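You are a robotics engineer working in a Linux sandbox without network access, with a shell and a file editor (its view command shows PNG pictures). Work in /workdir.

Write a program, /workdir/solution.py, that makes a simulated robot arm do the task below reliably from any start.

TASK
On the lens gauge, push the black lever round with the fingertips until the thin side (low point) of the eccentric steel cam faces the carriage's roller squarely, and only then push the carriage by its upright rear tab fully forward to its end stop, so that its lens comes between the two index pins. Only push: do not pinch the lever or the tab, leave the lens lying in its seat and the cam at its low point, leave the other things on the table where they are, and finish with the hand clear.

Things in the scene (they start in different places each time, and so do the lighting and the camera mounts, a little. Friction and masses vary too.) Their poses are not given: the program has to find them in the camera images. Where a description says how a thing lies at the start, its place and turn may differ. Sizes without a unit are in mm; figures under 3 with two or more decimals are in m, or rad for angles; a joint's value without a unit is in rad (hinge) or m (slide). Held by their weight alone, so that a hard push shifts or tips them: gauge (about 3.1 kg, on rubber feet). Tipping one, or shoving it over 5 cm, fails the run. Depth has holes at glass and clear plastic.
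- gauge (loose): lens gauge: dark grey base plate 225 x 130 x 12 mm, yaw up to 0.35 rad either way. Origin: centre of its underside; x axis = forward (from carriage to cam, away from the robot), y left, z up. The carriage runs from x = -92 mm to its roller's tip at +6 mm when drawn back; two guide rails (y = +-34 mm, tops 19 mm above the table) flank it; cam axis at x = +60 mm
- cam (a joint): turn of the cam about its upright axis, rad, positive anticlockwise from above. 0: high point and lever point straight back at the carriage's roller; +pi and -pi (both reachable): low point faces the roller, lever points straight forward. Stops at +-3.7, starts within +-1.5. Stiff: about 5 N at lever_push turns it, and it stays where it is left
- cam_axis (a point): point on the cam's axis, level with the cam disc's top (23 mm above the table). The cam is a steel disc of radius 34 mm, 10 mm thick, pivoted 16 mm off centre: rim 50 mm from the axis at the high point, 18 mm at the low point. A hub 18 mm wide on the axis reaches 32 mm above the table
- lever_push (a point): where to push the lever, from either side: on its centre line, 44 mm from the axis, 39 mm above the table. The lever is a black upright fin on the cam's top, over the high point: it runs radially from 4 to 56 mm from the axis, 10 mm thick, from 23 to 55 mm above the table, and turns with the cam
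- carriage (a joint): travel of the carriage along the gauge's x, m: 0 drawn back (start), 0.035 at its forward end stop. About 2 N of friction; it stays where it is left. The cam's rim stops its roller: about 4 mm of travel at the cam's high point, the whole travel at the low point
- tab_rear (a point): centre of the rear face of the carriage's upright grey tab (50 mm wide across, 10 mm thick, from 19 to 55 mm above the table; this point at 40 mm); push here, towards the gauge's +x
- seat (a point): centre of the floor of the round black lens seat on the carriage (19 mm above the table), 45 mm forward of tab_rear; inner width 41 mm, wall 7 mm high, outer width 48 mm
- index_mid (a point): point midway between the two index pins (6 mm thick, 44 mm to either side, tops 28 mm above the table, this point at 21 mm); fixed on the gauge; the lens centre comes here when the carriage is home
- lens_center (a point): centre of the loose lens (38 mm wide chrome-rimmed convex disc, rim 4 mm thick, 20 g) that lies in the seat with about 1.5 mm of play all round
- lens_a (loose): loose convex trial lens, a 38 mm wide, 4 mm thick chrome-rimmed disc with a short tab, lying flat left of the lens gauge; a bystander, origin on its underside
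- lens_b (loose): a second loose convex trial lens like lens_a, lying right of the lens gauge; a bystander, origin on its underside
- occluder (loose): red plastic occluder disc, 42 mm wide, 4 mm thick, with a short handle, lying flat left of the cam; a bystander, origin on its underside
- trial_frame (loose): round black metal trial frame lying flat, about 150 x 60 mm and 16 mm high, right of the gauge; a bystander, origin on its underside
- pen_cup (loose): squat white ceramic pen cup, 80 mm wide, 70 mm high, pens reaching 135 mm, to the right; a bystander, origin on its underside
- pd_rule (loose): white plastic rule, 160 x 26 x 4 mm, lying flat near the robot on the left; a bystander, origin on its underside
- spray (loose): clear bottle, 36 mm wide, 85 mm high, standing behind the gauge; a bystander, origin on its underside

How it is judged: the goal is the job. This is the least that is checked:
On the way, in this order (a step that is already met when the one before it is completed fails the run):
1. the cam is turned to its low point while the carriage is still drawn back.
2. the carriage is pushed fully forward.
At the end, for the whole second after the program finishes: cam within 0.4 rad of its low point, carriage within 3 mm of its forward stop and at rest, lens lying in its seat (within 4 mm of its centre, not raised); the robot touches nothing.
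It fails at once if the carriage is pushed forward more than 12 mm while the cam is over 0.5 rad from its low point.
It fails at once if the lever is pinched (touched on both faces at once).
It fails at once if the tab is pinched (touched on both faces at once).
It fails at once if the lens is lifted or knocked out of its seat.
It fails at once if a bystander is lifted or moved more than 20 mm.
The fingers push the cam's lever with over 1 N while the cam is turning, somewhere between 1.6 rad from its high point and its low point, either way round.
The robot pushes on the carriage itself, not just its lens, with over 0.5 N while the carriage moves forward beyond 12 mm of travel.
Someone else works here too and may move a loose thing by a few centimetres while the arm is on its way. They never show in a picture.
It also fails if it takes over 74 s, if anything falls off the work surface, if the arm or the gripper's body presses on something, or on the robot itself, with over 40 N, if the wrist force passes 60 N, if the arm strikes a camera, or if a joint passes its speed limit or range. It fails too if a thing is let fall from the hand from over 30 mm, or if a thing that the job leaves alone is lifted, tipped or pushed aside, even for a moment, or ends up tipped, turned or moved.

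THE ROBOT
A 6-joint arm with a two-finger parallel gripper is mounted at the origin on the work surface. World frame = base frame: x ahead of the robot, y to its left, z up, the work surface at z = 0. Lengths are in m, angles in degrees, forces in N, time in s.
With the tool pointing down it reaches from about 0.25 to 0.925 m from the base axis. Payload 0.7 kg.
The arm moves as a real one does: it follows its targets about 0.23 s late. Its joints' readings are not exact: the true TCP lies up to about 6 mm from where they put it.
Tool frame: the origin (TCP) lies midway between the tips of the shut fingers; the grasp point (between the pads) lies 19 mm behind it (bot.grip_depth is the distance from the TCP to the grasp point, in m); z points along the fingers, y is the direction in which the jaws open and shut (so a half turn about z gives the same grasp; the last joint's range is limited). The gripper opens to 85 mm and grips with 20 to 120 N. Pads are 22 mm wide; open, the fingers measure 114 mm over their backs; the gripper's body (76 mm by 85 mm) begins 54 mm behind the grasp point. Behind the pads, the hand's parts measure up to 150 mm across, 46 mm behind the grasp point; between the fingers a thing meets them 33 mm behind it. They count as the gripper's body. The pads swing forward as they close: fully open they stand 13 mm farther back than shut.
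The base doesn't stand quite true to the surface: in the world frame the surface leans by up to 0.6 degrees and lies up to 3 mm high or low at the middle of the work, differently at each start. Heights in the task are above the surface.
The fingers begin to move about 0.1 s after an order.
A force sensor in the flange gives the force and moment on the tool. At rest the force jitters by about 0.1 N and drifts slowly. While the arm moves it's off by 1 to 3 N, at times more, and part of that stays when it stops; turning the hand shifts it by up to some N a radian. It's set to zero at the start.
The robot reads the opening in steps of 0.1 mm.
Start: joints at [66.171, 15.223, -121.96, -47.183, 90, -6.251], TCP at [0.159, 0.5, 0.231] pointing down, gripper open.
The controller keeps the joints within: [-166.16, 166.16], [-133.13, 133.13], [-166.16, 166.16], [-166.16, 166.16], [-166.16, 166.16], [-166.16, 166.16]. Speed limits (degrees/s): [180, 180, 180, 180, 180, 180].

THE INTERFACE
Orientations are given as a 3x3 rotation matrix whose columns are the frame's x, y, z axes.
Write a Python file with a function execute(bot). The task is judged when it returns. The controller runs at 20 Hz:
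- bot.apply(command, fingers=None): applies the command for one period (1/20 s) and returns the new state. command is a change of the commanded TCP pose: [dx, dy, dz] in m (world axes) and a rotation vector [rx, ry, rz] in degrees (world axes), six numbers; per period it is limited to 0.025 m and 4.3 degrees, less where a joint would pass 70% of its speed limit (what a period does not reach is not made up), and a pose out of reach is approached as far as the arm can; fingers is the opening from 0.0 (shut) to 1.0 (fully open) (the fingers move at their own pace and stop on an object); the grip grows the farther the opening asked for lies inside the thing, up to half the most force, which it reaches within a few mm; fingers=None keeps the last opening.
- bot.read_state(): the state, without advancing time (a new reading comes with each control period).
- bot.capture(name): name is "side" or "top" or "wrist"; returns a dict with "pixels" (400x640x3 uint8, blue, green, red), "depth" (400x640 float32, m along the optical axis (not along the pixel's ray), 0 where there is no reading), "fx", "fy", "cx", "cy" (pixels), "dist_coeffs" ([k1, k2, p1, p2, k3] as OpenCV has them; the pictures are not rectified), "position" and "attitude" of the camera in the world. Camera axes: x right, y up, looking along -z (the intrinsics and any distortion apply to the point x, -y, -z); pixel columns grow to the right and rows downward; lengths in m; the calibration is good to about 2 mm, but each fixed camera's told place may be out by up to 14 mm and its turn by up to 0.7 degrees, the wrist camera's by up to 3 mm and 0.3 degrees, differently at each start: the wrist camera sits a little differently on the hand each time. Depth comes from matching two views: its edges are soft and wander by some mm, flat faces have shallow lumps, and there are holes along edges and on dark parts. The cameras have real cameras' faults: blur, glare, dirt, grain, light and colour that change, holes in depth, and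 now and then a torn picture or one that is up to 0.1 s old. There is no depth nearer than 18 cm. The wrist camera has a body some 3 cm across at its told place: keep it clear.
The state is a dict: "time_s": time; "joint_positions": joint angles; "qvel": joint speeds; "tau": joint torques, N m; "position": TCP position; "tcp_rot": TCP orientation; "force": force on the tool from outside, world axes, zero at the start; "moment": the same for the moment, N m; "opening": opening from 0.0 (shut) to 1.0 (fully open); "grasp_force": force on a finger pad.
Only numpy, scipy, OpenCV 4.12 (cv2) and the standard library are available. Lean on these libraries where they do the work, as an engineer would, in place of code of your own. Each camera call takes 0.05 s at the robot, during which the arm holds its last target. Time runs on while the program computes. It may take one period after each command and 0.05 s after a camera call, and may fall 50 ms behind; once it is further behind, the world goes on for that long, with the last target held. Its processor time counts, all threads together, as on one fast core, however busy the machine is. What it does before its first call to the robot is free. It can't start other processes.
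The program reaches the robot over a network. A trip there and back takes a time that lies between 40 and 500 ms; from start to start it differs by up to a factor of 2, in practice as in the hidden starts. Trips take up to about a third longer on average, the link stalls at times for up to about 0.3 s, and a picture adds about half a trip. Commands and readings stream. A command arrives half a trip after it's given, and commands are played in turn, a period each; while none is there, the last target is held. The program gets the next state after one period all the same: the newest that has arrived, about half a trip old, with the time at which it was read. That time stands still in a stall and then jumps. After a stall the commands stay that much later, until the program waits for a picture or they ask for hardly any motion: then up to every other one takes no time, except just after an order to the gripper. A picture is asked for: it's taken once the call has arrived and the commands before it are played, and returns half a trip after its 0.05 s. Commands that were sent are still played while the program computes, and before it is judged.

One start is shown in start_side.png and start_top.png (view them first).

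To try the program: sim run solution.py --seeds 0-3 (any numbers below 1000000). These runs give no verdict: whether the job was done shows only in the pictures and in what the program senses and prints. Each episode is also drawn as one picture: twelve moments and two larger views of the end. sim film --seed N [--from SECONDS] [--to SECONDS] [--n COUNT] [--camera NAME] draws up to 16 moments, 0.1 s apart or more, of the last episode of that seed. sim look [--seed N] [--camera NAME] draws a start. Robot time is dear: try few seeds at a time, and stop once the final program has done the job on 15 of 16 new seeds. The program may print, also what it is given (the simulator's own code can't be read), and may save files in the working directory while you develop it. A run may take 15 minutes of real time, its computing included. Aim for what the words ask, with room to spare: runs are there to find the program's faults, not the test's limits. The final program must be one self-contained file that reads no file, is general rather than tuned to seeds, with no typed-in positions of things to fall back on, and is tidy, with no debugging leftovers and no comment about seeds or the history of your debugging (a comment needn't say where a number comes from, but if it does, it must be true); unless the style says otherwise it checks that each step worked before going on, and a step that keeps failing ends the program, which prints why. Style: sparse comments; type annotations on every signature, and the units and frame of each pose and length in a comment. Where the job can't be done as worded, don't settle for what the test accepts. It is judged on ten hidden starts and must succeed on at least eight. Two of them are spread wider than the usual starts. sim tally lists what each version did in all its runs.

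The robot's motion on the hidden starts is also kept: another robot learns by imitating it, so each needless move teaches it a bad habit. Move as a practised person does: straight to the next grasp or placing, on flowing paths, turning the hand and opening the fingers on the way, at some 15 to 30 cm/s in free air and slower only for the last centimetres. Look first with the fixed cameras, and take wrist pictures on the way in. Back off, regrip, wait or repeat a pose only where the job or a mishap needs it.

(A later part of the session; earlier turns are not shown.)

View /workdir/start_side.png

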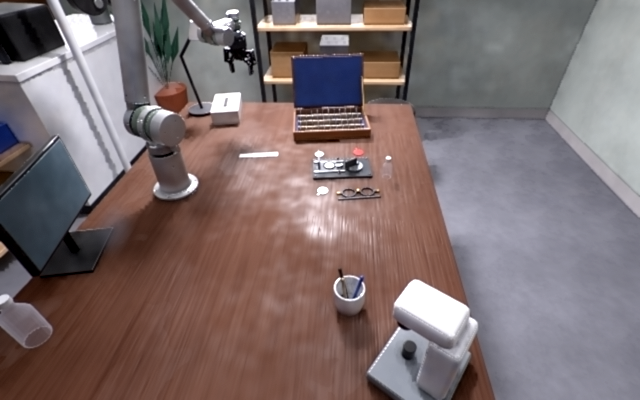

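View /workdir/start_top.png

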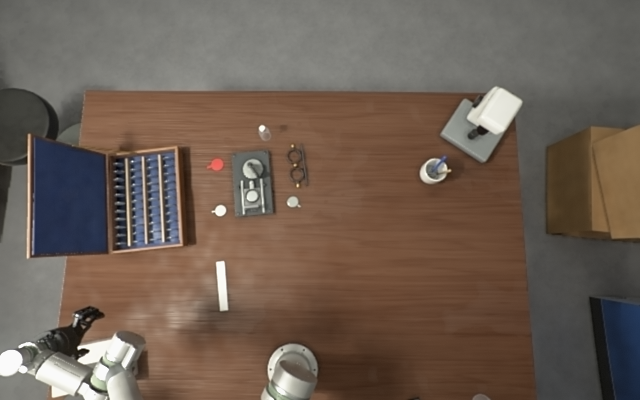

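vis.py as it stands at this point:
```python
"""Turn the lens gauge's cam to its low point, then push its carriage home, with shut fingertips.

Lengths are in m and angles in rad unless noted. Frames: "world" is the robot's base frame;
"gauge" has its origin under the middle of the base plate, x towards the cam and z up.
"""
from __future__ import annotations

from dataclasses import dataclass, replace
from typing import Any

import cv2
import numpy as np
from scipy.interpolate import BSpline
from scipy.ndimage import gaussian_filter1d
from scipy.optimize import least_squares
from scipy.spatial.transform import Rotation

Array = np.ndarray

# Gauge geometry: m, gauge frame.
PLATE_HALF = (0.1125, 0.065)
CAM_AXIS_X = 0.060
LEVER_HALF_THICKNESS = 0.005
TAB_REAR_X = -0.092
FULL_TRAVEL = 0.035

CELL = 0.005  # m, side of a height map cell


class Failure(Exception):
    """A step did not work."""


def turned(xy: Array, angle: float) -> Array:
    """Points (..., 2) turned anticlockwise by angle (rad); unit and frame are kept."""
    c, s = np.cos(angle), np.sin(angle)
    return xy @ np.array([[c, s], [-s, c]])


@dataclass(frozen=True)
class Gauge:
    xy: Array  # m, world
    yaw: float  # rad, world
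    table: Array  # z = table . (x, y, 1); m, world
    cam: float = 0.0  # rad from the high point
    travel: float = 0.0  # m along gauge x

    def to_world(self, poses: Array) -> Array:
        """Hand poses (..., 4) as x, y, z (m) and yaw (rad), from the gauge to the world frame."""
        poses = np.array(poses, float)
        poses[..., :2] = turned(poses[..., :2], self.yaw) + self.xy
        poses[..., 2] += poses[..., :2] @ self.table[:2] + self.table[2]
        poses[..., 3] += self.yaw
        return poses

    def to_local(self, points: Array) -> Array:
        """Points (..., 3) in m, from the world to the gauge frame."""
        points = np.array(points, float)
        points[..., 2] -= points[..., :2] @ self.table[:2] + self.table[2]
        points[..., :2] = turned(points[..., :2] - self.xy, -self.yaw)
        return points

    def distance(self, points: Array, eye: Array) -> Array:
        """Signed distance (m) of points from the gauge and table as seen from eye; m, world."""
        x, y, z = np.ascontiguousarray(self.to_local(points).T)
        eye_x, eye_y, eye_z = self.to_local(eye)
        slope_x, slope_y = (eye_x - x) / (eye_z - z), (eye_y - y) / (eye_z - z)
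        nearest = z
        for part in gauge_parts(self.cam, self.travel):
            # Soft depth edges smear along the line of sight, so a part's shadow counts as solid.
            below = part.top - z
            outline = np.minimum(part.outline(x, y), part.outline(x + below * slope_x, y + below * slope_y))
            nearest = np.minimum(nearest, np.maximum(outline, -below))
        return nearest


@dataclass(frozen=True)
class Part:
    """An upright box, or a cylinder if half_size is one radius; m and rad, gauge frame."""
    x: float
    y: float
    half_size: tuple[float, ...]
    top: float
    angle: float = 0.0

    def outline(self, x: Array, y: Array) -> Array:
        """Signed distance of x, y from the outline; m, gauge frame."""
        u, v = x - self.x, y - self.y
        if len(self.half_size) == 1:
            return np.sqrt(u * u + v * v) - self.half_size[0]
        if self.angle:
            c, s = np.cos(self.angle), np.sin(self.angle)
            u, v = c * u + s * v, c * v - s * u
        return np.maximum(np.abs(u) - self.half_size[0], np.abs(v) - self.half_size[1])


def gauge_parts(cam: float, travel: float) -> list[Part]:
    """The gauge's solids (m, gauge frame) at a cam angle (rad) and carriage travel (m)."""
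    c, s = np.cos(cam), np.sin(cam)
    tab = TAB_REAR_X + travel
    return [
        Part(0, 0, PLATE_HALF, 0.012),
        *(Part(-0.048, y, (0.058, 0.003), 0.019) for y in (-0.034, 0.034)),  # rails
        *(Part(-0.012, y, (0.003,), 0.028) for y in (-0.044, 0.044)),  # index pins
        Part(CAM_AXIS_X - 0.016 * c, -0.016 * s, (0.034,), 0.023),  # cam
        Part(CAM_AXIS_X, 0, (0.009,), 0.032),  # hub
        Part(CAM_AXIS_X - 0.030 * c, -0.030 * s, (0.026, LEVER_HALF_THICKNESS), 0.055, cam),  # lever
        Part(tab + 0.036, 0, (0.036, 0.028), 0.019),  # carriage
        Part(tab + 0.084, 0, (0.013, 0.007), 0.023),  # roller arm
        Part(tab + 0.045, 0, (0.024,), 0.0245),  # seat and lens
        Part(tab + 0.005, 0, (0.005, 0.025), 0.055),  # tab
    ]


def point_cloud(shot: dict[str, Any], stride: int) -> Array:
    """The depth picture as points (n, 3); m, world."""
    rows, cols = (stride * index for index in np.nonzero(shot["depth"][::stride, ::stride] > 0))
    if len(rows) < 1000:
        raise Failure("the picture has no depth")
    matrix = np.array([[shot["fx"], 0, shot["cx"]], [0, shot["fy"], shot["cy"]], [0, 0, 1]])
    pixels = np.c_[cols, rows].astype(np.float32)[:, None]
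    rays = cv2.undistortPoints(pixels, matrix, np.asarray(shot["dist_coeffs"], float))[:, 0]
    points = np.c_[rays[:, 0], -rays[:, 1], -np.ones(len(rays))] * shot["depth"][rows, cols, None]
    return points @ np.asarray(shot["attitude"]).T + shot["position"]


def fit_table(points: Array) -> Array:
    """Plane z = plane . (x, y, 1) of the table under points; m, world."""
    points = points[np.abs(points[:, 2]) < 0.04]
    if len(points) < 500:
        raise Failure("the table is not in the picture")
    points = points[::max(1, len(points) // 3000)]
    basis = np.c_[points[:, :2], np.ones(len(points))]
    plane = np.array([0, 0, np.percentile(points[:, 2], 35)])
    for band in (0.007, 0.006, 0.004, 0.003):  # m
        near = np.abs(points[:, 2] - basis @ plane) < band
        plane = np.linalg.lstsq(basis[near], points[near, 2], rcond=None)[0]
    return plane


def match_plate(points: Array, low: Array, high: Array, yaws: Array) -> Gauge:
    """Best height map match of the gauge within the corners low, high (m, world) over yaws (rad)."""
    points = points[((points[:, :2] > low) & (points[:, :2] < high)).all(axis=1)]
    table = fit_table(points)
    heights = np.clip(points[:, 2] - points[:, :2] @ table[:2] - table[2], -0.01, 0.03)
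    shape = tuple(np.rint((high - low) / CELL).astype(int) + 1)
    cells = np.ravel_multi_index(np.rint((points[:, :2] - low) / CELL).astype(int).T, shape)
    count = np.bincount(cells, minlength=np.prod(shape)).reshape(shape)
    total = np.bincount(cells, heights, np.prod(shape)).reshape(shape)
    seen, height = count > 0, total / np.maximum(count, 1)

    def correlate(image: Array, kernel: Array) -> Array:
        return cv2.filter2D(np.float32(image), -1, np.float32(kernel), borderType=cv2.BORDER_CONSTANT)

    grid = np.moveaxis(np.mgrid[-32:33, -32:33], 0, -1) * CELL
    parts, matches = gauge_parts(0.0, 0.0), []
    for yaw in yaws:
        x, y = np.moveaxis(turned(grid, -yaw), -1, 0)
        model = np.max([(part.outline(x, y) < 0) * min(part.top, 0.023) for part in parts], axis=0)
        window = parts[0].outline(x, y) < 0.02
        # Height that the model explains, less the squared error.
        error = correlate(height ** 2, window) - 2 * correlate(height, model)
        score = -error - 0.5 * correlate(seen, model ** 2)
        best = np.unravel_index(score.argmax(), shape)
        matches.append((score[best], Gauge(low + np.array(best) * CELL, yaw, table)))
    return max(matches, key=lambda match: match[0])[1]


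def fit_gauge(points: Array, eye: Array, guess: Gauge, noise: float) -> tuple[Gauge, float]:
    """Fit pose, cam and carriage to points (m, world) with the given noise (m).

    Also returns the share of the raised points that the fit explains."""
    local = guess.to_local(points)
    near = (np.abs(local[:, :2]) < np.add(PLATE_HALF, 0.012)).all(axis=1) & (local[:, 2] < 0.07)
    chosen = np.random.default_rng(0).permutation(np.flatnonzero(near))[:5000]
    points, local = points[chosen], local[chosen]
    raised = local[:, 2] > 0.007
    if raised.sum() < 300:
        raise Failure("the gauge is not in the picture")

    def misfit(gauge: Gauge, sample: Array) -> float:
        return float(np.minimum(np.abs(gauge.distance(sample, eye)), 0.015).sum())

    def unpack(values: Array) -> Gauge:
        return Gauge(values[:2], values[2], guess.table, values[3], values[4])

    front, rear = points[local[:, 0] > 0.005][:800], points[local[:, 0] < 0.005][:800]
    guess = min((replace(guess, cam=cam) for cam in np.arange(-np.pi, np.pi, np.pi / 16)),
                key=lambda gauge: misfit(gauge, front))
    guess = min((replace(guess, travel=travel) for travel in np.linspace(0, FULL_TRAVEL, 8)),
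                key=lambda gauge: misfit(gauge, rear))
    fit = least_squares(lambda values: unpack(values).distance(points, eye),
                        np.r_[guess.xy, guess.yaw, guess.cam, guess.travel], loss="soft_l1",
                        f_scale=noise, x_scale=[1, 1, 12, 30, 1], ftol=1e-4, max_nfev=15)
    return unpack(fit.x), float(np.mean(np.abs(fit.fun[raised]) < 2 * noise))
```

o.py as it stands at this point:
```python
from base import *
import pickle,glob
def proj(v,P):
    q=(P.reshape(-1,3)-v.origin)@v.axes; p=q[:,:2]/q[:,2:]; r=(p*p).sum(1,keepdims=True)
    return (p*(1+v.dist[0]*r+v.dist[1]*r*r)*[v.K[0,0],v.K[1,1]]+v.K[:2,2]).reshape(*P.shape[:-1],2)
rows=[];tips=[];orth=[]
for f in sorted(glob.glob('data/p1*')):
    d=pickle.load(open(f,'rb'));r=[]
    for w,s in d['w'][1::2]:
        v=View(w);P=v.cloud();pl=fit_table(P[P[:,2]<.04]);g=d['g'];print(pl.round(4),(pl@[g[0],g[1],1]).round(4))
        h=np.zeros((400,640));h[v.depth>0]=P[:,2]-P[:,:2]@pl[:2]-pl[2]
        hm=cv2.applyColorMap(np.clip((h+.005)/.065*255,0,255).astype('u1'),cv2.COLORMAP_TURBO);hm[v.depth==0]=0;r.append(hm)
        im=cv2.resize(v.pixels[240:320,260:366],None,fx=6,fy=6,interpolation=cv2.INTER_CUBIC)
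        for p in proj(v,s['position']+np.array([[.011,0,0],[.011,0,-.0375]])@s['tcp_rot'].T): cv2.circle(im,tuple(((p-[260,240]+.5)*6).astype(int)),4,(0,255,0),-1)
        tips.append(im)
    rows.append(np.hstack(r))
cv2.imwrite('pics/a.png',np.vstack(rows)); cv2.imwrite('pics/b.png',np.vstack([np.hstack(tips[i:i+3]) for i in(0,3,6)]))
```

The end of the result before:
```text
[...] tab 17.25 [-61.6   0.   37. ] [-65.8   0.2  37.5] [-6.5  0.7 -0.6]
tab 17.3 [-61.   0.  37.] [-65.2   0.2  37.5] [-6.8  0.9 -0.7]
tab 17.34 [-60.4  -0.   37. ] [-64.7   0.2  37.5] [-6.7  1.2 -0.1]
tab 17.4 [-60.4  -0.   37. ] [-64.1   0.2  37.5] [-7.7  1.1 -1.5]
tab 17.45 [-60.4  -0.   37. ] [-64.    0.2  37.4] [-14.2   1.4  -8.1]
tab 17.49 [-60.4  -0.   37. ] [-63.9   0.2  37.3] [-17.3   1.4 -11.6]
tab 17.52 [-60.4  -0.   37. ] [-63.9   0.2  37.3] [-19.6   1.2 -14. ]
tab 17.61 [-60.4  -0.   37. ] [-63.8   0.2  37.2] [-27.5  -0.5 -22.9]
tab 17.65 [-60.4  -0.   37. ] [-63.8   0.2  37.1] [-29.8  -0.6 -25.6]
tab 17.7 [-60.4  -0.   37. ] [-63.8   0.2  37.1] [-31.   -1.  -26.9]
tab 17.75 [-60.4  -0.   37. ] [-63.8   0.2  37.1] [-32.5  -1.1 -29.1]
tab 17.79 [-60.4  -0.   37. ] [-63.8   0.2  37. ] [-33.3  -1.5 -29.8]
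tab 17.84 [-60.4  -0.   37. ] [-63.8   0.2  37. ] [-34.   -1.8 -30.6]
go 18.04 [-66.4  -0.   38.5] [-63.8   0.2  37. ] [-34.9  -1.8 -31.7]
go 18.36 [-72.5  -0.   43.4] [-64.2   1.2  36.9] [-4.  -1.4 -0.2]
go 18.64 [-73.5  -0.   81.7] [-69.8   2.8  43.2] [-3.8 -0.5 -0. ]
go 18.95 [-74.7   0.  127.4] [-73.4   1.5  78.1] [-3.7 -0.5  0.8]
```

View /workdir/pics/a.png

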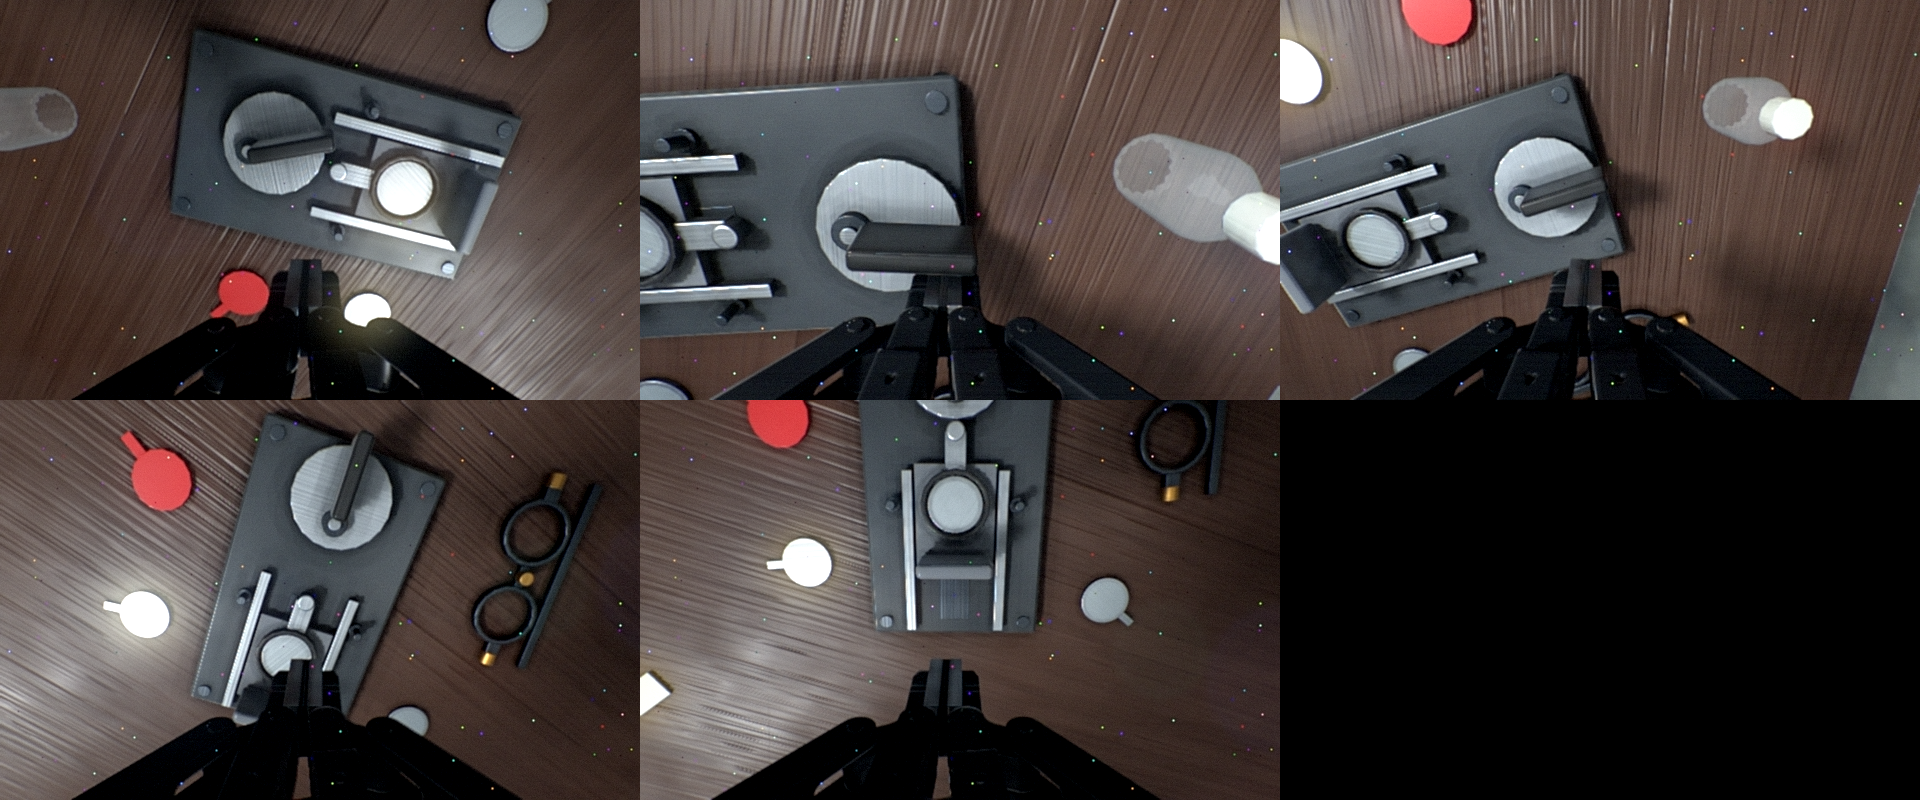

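```bash
cd /workdir; python3 - <<'E'
s=open('vis.py').read()
s=s.replace("from scipy.ndimage import gaussian_filter1d\n","").replace("from dataclasses","from collections import deque\nfrom dataclasses").replace("import Any","import Any, Iterator")
s=s.replace('''CELL = 0.005  # m, side of a height map cell
''','''# Hand placement: m, gauge frame.
PAD_HALF_WIDTH = 0.011
LEVER_RADIUS = 0.044
LEVER_STANDOFF = LEVER_HALF_THICKNESS + PAD_HALF_WIDTH
APPROACH_GAP = 0.012
PUSH_Z = 0.035
SLOW_Z = 0.058
CLEAR_Z = 0.085
LOOK_Z = 0.115

PERIOD = 0.05  # s
LAG = 0.3  # s from a command to the reading that shows it
FREE_SPEED = 0.28  # m/s
NEAR_SPEED = 0.035  # m/s
TURN_SPEED = 1.4  # rad/s
ACCELERATION = 0.7  # m/s^2
LANDING_FORCE = 7.0  # N
JAM_FORCE = 18.0  # N
STOP_FORCE = 3.5  # N

CAM_TOLERANCE = 0.1  # rad
TRAVEL_TOLERANCE = 0.002  # m along gauge x
ATTEMPTS = 3

WORKSPACE = np.array([[0.2, -0.6], [1.0, 0.6]])  # corners; m, world
CELL = 0.005  # m, side of a height map cell

# Top and right edge of the shut fingers in a picture from the wrist camera's told place: px.
FINGER_EDGE = np.array([[285, 251], [326, 251], [328, 263], [339, 263], [345, 270], [349, 298]])
FINGERTIP_DEPTH = 0.158  # m along the wrist camera's axis
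''')
s=s.replace('''def match_plate(points: Array, low: Array, high: Array, yaws: Array) -> Gauge:
    """Best height map match of the gauge within the corners low, high (m, world) over yaws (rad)."""
''','''def match_plate(points: Array, corners: Array, yaws: Array, parts: list[Part]) -> Gauge:
    """Best height map match of parts to points between corners (m, world), over yaws (rad, world)."""
    low, high = corners
''').replace("    parts, matches = gauge_parts(0.0, 0.0), []\n","    matches = []\n")
s=s.replace('''    return unpack(fit.x), float''','''    gauge = replace(unpack(fit.x), cam=wrapped(fit.x[3]))
    return gauge, float''')
s=s.replace('''def turned(''','''def wrapped(angle: float) -> float:
    return (angle + np.pi) % (2 * np.pi) - np.pi


def turned(''')
s+='''

def camera_shift(shot: dict[str, Any], has_depth: Array) -> Array:
    """The wrist camera's true place less its told one (m, world), from the fingers' hole in the depth."""
    reach = 18  # px
    hand = np.zeros(has_depth.shape, np.uint8)
    (left, top), (right, bottom) = FINGER_EDGE[0], FINGER_EDGE[-1]
    cv2.fillPoly(hand, [np.int32([*FINGER_EDGE, (left, bottom)])], 1)
    template = np.float32(cv2.dilate(hand, np.ones((7, 7), np.uint8))) - 3 * np.float32(hand)
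    template = template[top - 3:bottom, left:right + 4]
    patch = has_depth[top - 3 - reach:bottom + reach, left - reach:right + 4 + reach]
    _, score, _, place = cv2.minMaxLoc(cv2.matchTemplate(np.float32(patch), template, cv2.TM_CCORR))
    if score < 0.3 * np.sum(template > 0):
        return np.zeros(3)
    shift = np.array([(reach - place[0]) / shot["fx"], (place[1] - reach) / shot["fy"], 0])
    return np.asarray(shot["attitude"]) @ shift * FINGERTIP_DEPTH


class Eyes:
    def __init__(self, bot: Any) -> None:
        self.bot = bot
        self.depth_masks: list[Array] = []

    def survey(self) -> Gauge:
        """Find the gauge with a fixed camera."""
        for name in ("top", "side") * ATTEMPTS:
            shot = self.bot.capture(name)
            with suppress(Failure):
                points = point_cloud(shot, 1)
                guess = match_plate(points, WORKSPACE, np.linspace(-0.6, 0.6, 9), gauge_parts(0.0, 0.0))
                gauge, explained = fit_gauge(points, shot["position"], guess, 0.003)
                if explained > 0.8:
                    return gauge
        raise Failure("the fixed cameras do not show the gauge")

    def inspect(self, expected: Gauge) -> Gauge:
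        """Measure the gauge with the wrist camera; the fingers must be shut."""
        corners = expected.xy + [[-0.21], [0.21]]  # m, world
        yaws = expected.yaw + np.linspace(-0.36, 0.36, 7)
        for _ in range(2 * ATTEMPTS):
            shot = self.bot.capture("wrist")
            self.depth_masks.append(shot["depth"] > 0)
            eye = shot["position"] + camera_shift(shot, np.mean(self.depth_masks, axis=0))
            with suppress(Failure):
                points = point_cloud({**shot, "position": eye}, 2)
                guess = match_plate(points, corners, yaws, gauge_parts(expected.cam, expected.travel))
                gauge, explained = fit_gauge(points, eye, guess, 0.001)
                if explained > 0.93 and -0.004 < gauge.travel < FULL_TRAVEL + 0.004:
                    return gauge
        raise Failure("the wrist pictures do not match the gauge")


class Hand:
    """Moves the shut hand, pointing down. A pose is the TCP's x, y, z (m) and tool x's yaw (rad)."""

    def __init__(self, bot: Any) -> None:
        self.bot = bot
        state = bot.read_state()
        self.rotation = np.asarray(state["tcp_rot"])  # commanded, world
        self.pose = np.r_[state["position"], np.arctan2(*self.rotation[1::-1, 0])]  # commanded, world
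        self.position = self.pose[:3]  # measured; m, world
        self.forces = deque([state["force"]], maxlen=16)  # N, world

    def step(self, pose: Array) -> Array:
        """Command pose (world) for one period and return the recent rise in force (N, world)."""
        rotation = Rotation.from_euler("xz", [np.pi, pose[3]]).as_matrix()
        turn = Rotation.from_matrix(rotation @ self.rotation.T).as_rotvec(degrees=True)
        state = self.bot.apply(np.r_[pose[:3] - self.pose[:3], turn], fingers=0.0)
        self.pose, self.rotation, self.position = pose, rotation, state["position"]
        self.forces.append(state["force"])
        return state["force"] - np.median(self.forces, axis=0)

    def glide(self, gauge: Gauge, via: list[Array], landing: bool) -> Array:
        """One pose (world) per period along a curve that rounds the via poses (gauge frame)."""
        control = np.vstack([self.pose, gauge.to_world(via)])
        degree = min(2, len(via))
        knots = np.pad(np.linspace(0, 1, len(control) - degree + 1), degree, mode="edge")
        path = BSpline(knots, control, degree)(np.linspace(0, 1, 200))
        change = np.diff(path, axis=0)
        # A turn counts as the distance (m) that takes as long.
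        lengths = np.maximum(np.linalg.norm(change[:, :3], axis=1),
                             np.abs(change[:, 3]) * FREE_SPEED / TURN_SPEED) + 1e-9
        along = np.r_[0, np.cumsum(lengths)]
        limit = np.r_[0, np.full(len(path) - 2, FREE_SPEED), 0]
        if landing:
            limit[gauge.to_local(path[:, :3])[:, 2] < SLOW_Z] = NEAR_SPEED
        speed = np.sqrt(np.min(limit ** 2 + 2 * ACCELERATION * np.abs(along - along[:, None]), axis=1))
        times = np.r_[0, np.cumsum(2 * lengths / (speed[1:] + speed[:-1]))]
        ticks = np.linspace(0, times[-1], int(times[-1] / PERIOD) + 2)[1:]
        return np.column_stack([np.interp(ticks, times, column) for column in path.T])

    def move(self, gauge: Gauge, via: list[Array]) -> None:
        """Move through free air and steady at the last of the via poses (gauge frame)."""
        path = self.glide(gauge, via, landing=False)
        for pose in (*path, path[-1], path[-1]):
            self.step(pose)

    def approach(self, gauge: Gauge, contact: Array) -> bool:
        """Come down just behind the contact pose (gauge frame); False if the fingers land on something."""
        via = [behind(contact, APPROACH_GAP, z) for z in (CLEAR_Z, PUSH_Z + 0.015, PUSH_Z)]
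        for pose in self.glide(gauge, [*via, behind(contact, APPROACH_GAP / 3, PUSH_Z)], landing=True):
            if self.step(pose)[2] > LANDING_FORCE:
                print("The fingers landed on something.")
                self.step(self.pose + [0, 0, 0.02, 0])  # m, world
                return False
        return True

    def withdraw(self, gauge: Gauge, view: Array) -> None:
        """Ease off the part just pushed and rise to the view pose (gauge frame)."""
        here = np.r_[gauge.to_local(self.pose[:3]), self.pose[3] - gauge.yaw]
        self.move(gauge, [behind(here, APPROACH_GAP, here[2]), behind(here, APPROACH_GAP, LOOK_Z), view])


def behind(pose: Array, gap: float, z: float) -> Array:
    """The pose set back by gap (m) against its pushing direction, at height z (m); gauge frame."""
    return np.r_[pose[:2] - turned(np.array([gap, 0]), pose[3]), z, pose[3]]


def lever_pose(cam: float, sense: float) -> Array:
    """Hand pose (gauge frame) against the lever at cam (rad); sense is +1 to push anticlockwise."""
    xy = turned(np.array([-LEVER_RADIUS, sense * LEVER_STANDOFF]), cam) + [CAM_AXIS_X, 0]
    return np.r_[xy, PUSH_Z, cam - sense * np.pi / 2]


def tab_pose(travel: float) -> Array:
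    """Hand pose (gauge frame) against the tab at the carriage's travel (m)."""
    return np.array([TAB_REAR_X + travel - PAD_HALF_WIDTH, 0, PUSH_Z, 0])


def stroke(start: float, brake_by: float, end: float, speeds: tuple[float, float, float],
           acceleration: float) -> Iterator[float]:
    """One place per period from start to end (m or rad), at entry, cruise and creep speeds (per s)."""
    speed, cruise, creep = speeds
    place = start
    while place < end:
        room = max(brake_by - place - speed * PERIOD, 0)
        speed = min(speed + acceleration * PERIOD, cruise, np.sqrt(creep ** 2 + 2 * acceleration * room))
        place += speed * PERIOD
        yield place


def reach_lever(hand: Hand, eyes: Eyes) -> tuple[Gauge, float]:
    """Bring the hand over the lever; returns the gauge as seen from there and the sense to turn in."""
    gauge = eyes.survey()
    for _ in range(ATTEMPTS):
        sense = np.copysign(1.0, gauge.cam)
        hand.move(gauge, [behind(lever_pose(gauge.cam, sense), APPROACH_GAP, LOOK_Z)])
        aimed_at = gauge.xy
        try:
            gauge = eyes.inspect(gauge)
        except Failure as failure:
            print(f"Searching again: {failure}.")
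            gauge = eyes.survey()
            continue
        if np.linalg.norm(gauge.xy - aimed_at) < 0.06 and sense * gauge.cam > -0.2:  # m, world; rad
            return gauge, sense
    raise Failure("could not get a close view of the lever")


def sweep_lever(hand: Hand, gauge: Gauge, sense: float) -> None:
    """Push the lever round until the measured fingertip, which yields under load, is at the low point."""
    creep = 0.18  # rad/s
    start = sense * gauge.cam - APPROACH_GAP / 3 / LEVER_RADIUS
    for angle in stroke(start, np.pi, np.pi + 0.25, (NEAR_SPEED / LEVER_RADIUS, TURN_SPEED, creep), 3.0):
        rise = hand.step(gauge.to_world(lever_pose(sense * angle, sense)))
        if np.linalg.norm(rise) > JAM_FORCE:
            print("The lever resists.")
            return
        x, y, _ = gauge.to_local(hand.position)
        left = np.arctan2(-sense * y, x - CAM_AXIS_X) - np.arctan2(LEVER_STANDOFF, LEVER_RADIUS)
        if angle > np.pi - 0.1 and left < creep * LAG:
            return


def turn_cam(hand: Hand, eyes: Eyes, gauge: Gauge, sense: float) -> Gauge:
    for _ in range(ATTEMPTS):
        if hand.approach(gauge, lever_pose(gauge.cam, sense)):
            sweep_lever(hand, gauge, sense)
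            gauge = replace(gauge, cam=np.pi)
        hand.withdraw(gauge, np.array([0, 0, LOOK_Z, 0.7 * sense]))  # half way to the tab; gauge frame
        gauge = eyes.inspect(gauge)
        error = np.pi - abs(gauge.cam)
        print(f"Cam {error:.3f} rad from its low point.")
        if error < CAM_TOLERANCE:
            return gauge
        sense = np.copysign(1.0, gauge.cam)
    raise Failure("the cam does not come to its low point")


def slide_tab(hand: Hand, gauge: Gauge) -> None:
    """Push the tab forward, creeping at the last, until the end stop is felt."""
    speeds = (NEAR_SPEED, 0.05, 0.004)  # m/s
    for travel in stroke(gauge.travel - APPROACH_GAP / 3, FULL_TRAVEL - 0.002, FULL_TRAVEL + 0.006, speeds, 0.12):
        rise = hand.step(gauge.to_world(tab_pose(travel)))
        resistance = -turned(rise[:2], -gauge.yaw)[0]  # N against gauge x
        near_stop = gauge.to_local(hand.position)[0] > tab_pose(FULL_TRAVEL - 0.006)[0]
        if resistance > (STOP_FORCE if near_stop else JAM_FORCE):
            return


def push_carriage(hand: Hand, eyes: Eyes, gauge: Gauge) -> None:
    for _ in range(ATTEMPTS):
        if hand.approach(gauge, tab_pose(gauge.travel)):
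            slide_tab(hand, gauge)
            gauge = replace(gauge, travel=FULL_TRAVEL)
        hand.withdraw(gauge, behind(tab_pose(FULL_TRAVEL), APPROACH_GAP, LOOK_Z))
        gauge = eyes.inspect(gauge)
        print(f"Carriage at {1000 * gauge.travel:.1f} of {1000 * FULL_TRAVEL:.0f} mm.")
        if gauge.travel > FULL_TRAVEL - TRAVEL_TOLERANCE:
            return
    raise Failure("the carriage does not reach its end stop")


def execute(bot: Any) -> None:
    cv2.setNumThreads(1)
    hand, eyes = Hand(bot), Eyes(bot)
    try:
        gauge, sense = reach_lever(hand, eyes)
        gauge = turn_cam(hand, eyes, gauge, sense)
        push_carriage(hand, eyes, gauge)
    except Failure as failure:
        print(f"Stopped: {failure}.")
'''
s=s.replace("from dataclasses","from contextlib import suppress\nfrom dataclasses")
open('solution.py','w').write(s)
E
cat > t2.py <<'E'
import solution as S
from solution import *
import pickle,glob,time
of=S.fit_gauge
ims=[]
def fg(P,e,g0,n):
    g,q=of(P,e,g0,n);print('   ',(g0.xy*1e3).round(),(g.xy*1e3).round(1),'yaw %.3f cam %.3f tr %.1f z %.1f q %.3f'%(g.yaw,g.cam,g.travel*1e3,1e3*g.table@[*g.xy,1],q));return g,q
S.fit_gauge=fg
class B:
    def capture(s,n):
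        if s.w is None: raise KeyError
        w,s.w=s.w,None;return w
for f in sorted(glob.glob('data/p[12]*')):
    d=pickle.load(open(f,'rb'));b=B();e=Eyes(b);b.w=d['top'];print(f);g=e.survey()
    for i,(w,s) in enumerate(d['w']):
        if 'p2' in f:
            if i==1: g=replace(g,cam=np.pi);continue
            if i==4: g=replace(g,travel=.035)
        b.w=w;sh=w['attitude'].T@camera_shift(w,w['depth']>0);print((sh*1e3).round(1),end='')
        im=w['pixels'].copy();im[w['depth']>0,1]=200;im=cv2.resize(im[235:315,260:370],None,fx=3,fy=3,interpolation=0)
        cv2.polylines(im,[np.int32((FINGER_EDGE+sh[:2]*[-1,1]*360/.158-[260,235]+.5)*3)],False,(0,0,255));ims.append(im)
        try:e.inspect(g)
        except KeyError: print('REJECT')
ims+=[ims[0]*0]*(-len(ims)%6)
cv2.imwrite('pics/a.png',np.vstack([np.hstack(ims[i:i+6]) for i in range(0,len(ims),6)]))
E
python3 t2.py
```

View /workdir/pics/a.png

```text
data/p1_1.pkl
    [ 655. -135.] [ 655.5 -135.9] yaw -0.322 cam 0.189 tr -3.0 z 4.6 q 0.974
[-0.4  3.9  0. ]    [ 645. -131.] [ 644.  -132.1] yaw -0.322 cam 0.243 tr 0.6 z -1.8 q 0.973
[0.  3.9 0. ]    [ 645. -136.] [ 644.  -132.9] yaw -0.323 cam 0.221 tr -0.3 z -1.7 q 0.972
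[-0.4  3.9 -0. ]    [ 645. -136.] [ 644.2 -134.6] yaw -0.324 cam 0.218 tr -0.6 z -1.8 q 0.979
[-0.4  3.9 -0. ]    [ 645. -136.] [ 644.  -134.5] yaw -0.325 cam 0.217 tr -0.3 z -1.8 q 0.974
[-0.4  3.9  0. ]    [ 645. -131.] [ 645.5 -132.6] yaw -0.333 cam 0.155 tr -0.5 z -2.6 q 0.971
[-0.4  3.9  0. ]    [ 645. -131.] [ 645.7 -131. ] yaw -0.319 cam -3.142 tr -0.1 z -2.6 q 0.964
data/p1_2.pkl
    [600.  70.] [597.9  70. ] yaw 0.327 cam 0.446 tr -0.9 z -6.0 q 0.968
[ 3.1  3.5 -0. ]    [603.  50.] [605.1  51.8] yaw 0.326 cam 0.445 tr -0.5 z -5.9 q 0.969
[3.1 3.5 0. ]    [603.  50.] [604.5  51.8] yaw 0.330 cam 0.455 tr 0.5 z -5.8 q 0.970
[ 3.1  3.5 -0. ]    [603.  50.] [604.1  50.3] yaw 0.327 cam 0.443 tr 0.6 z -5.8 q 0.976
[ 3.1  3.5 -0. ]    [603.  50.] [603.9  50.2] yaw 0.332 cam 0.435 tr 0.9 z -5.8 q 0.974
[ 3.1  3.5 -0. ]    [608.  55.] [605.4  52.9] yaw 0.327 cam 3.142 tr -0.2 z -6.6 q 0.968
[3.1 3.5 0. ]    [603.  55.] [604.9  53.6] yaw 0.329 cam -3.142 tr 0.0 z -6.7 q 0.964
data/p1_3.pkl
    [535.  35.] [536.7  37.4] yaw -0.307 cam 1.193 tr 0.4 z 6.4 q 0.934
[ 0.4  3.9 -0. ]    [522.  32.] [519.5  34.6] yaw -0.279 cam 1.198 tr -0.7 z -6.5 q 0.969
[ 0.4  3.9 -0. ]    [522.  32.] [519.6  34.5] yaw -0.278 cam 1.180 tr -0.8 z -6.4 q 0.976
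[ 0.4  3.9 -0. ]    [522.  32.] [519.   34.7] yaw -0.281 cam 1.200 tr -0.3 z -5.9 q 0.976
[ 0.4  3.9 -0. ]    [517.  37.] [519.5  34.7] yaw -0.276 cam 1.161 tr -0.7 z -5.8 q 0.972
[0.9 3.9 0. ]    [517.  37.] [521.   35.1] yaw -0.276 cam 1.117 tr -0.5 z -6.7 q 0.971
[ 0.4  3.9 -0. ]    [517.  37.] [521.6  35.7] yaw -0.271 cam -3.142 tr -1.1 z -6.8 q 0.970
data/p2_4.pkl
    [600.  70.] [597.9  70. ] yaw 0.327 cam 0.446 tr -0.9 z -6.0 q 0.968
[ 3.1  3.5 -0. ]    [603.  50.] [604.5  50.5] yaw 0.330 cam 0.429 tr -0.5 z -5.9 q 0.973
[ 3.1  3.5 -0. ]    [603.  50.] [603.8  51.4] yaw 0.328 cam -3.109 tr 0.4 z -5.1 q 0.982
[ 3.1  3.1 -0. ]    [608.  55.] [605.1  52.4] yaw 0.331 cam -3.136 tr -0.5 z -5.8 q 0.981
[3.1 3.5 0. ]    [598.  50.] [604.7  53.2] yaw 0.332 cam 3.114 tr 34.7 z -6.4 q 0.965
```

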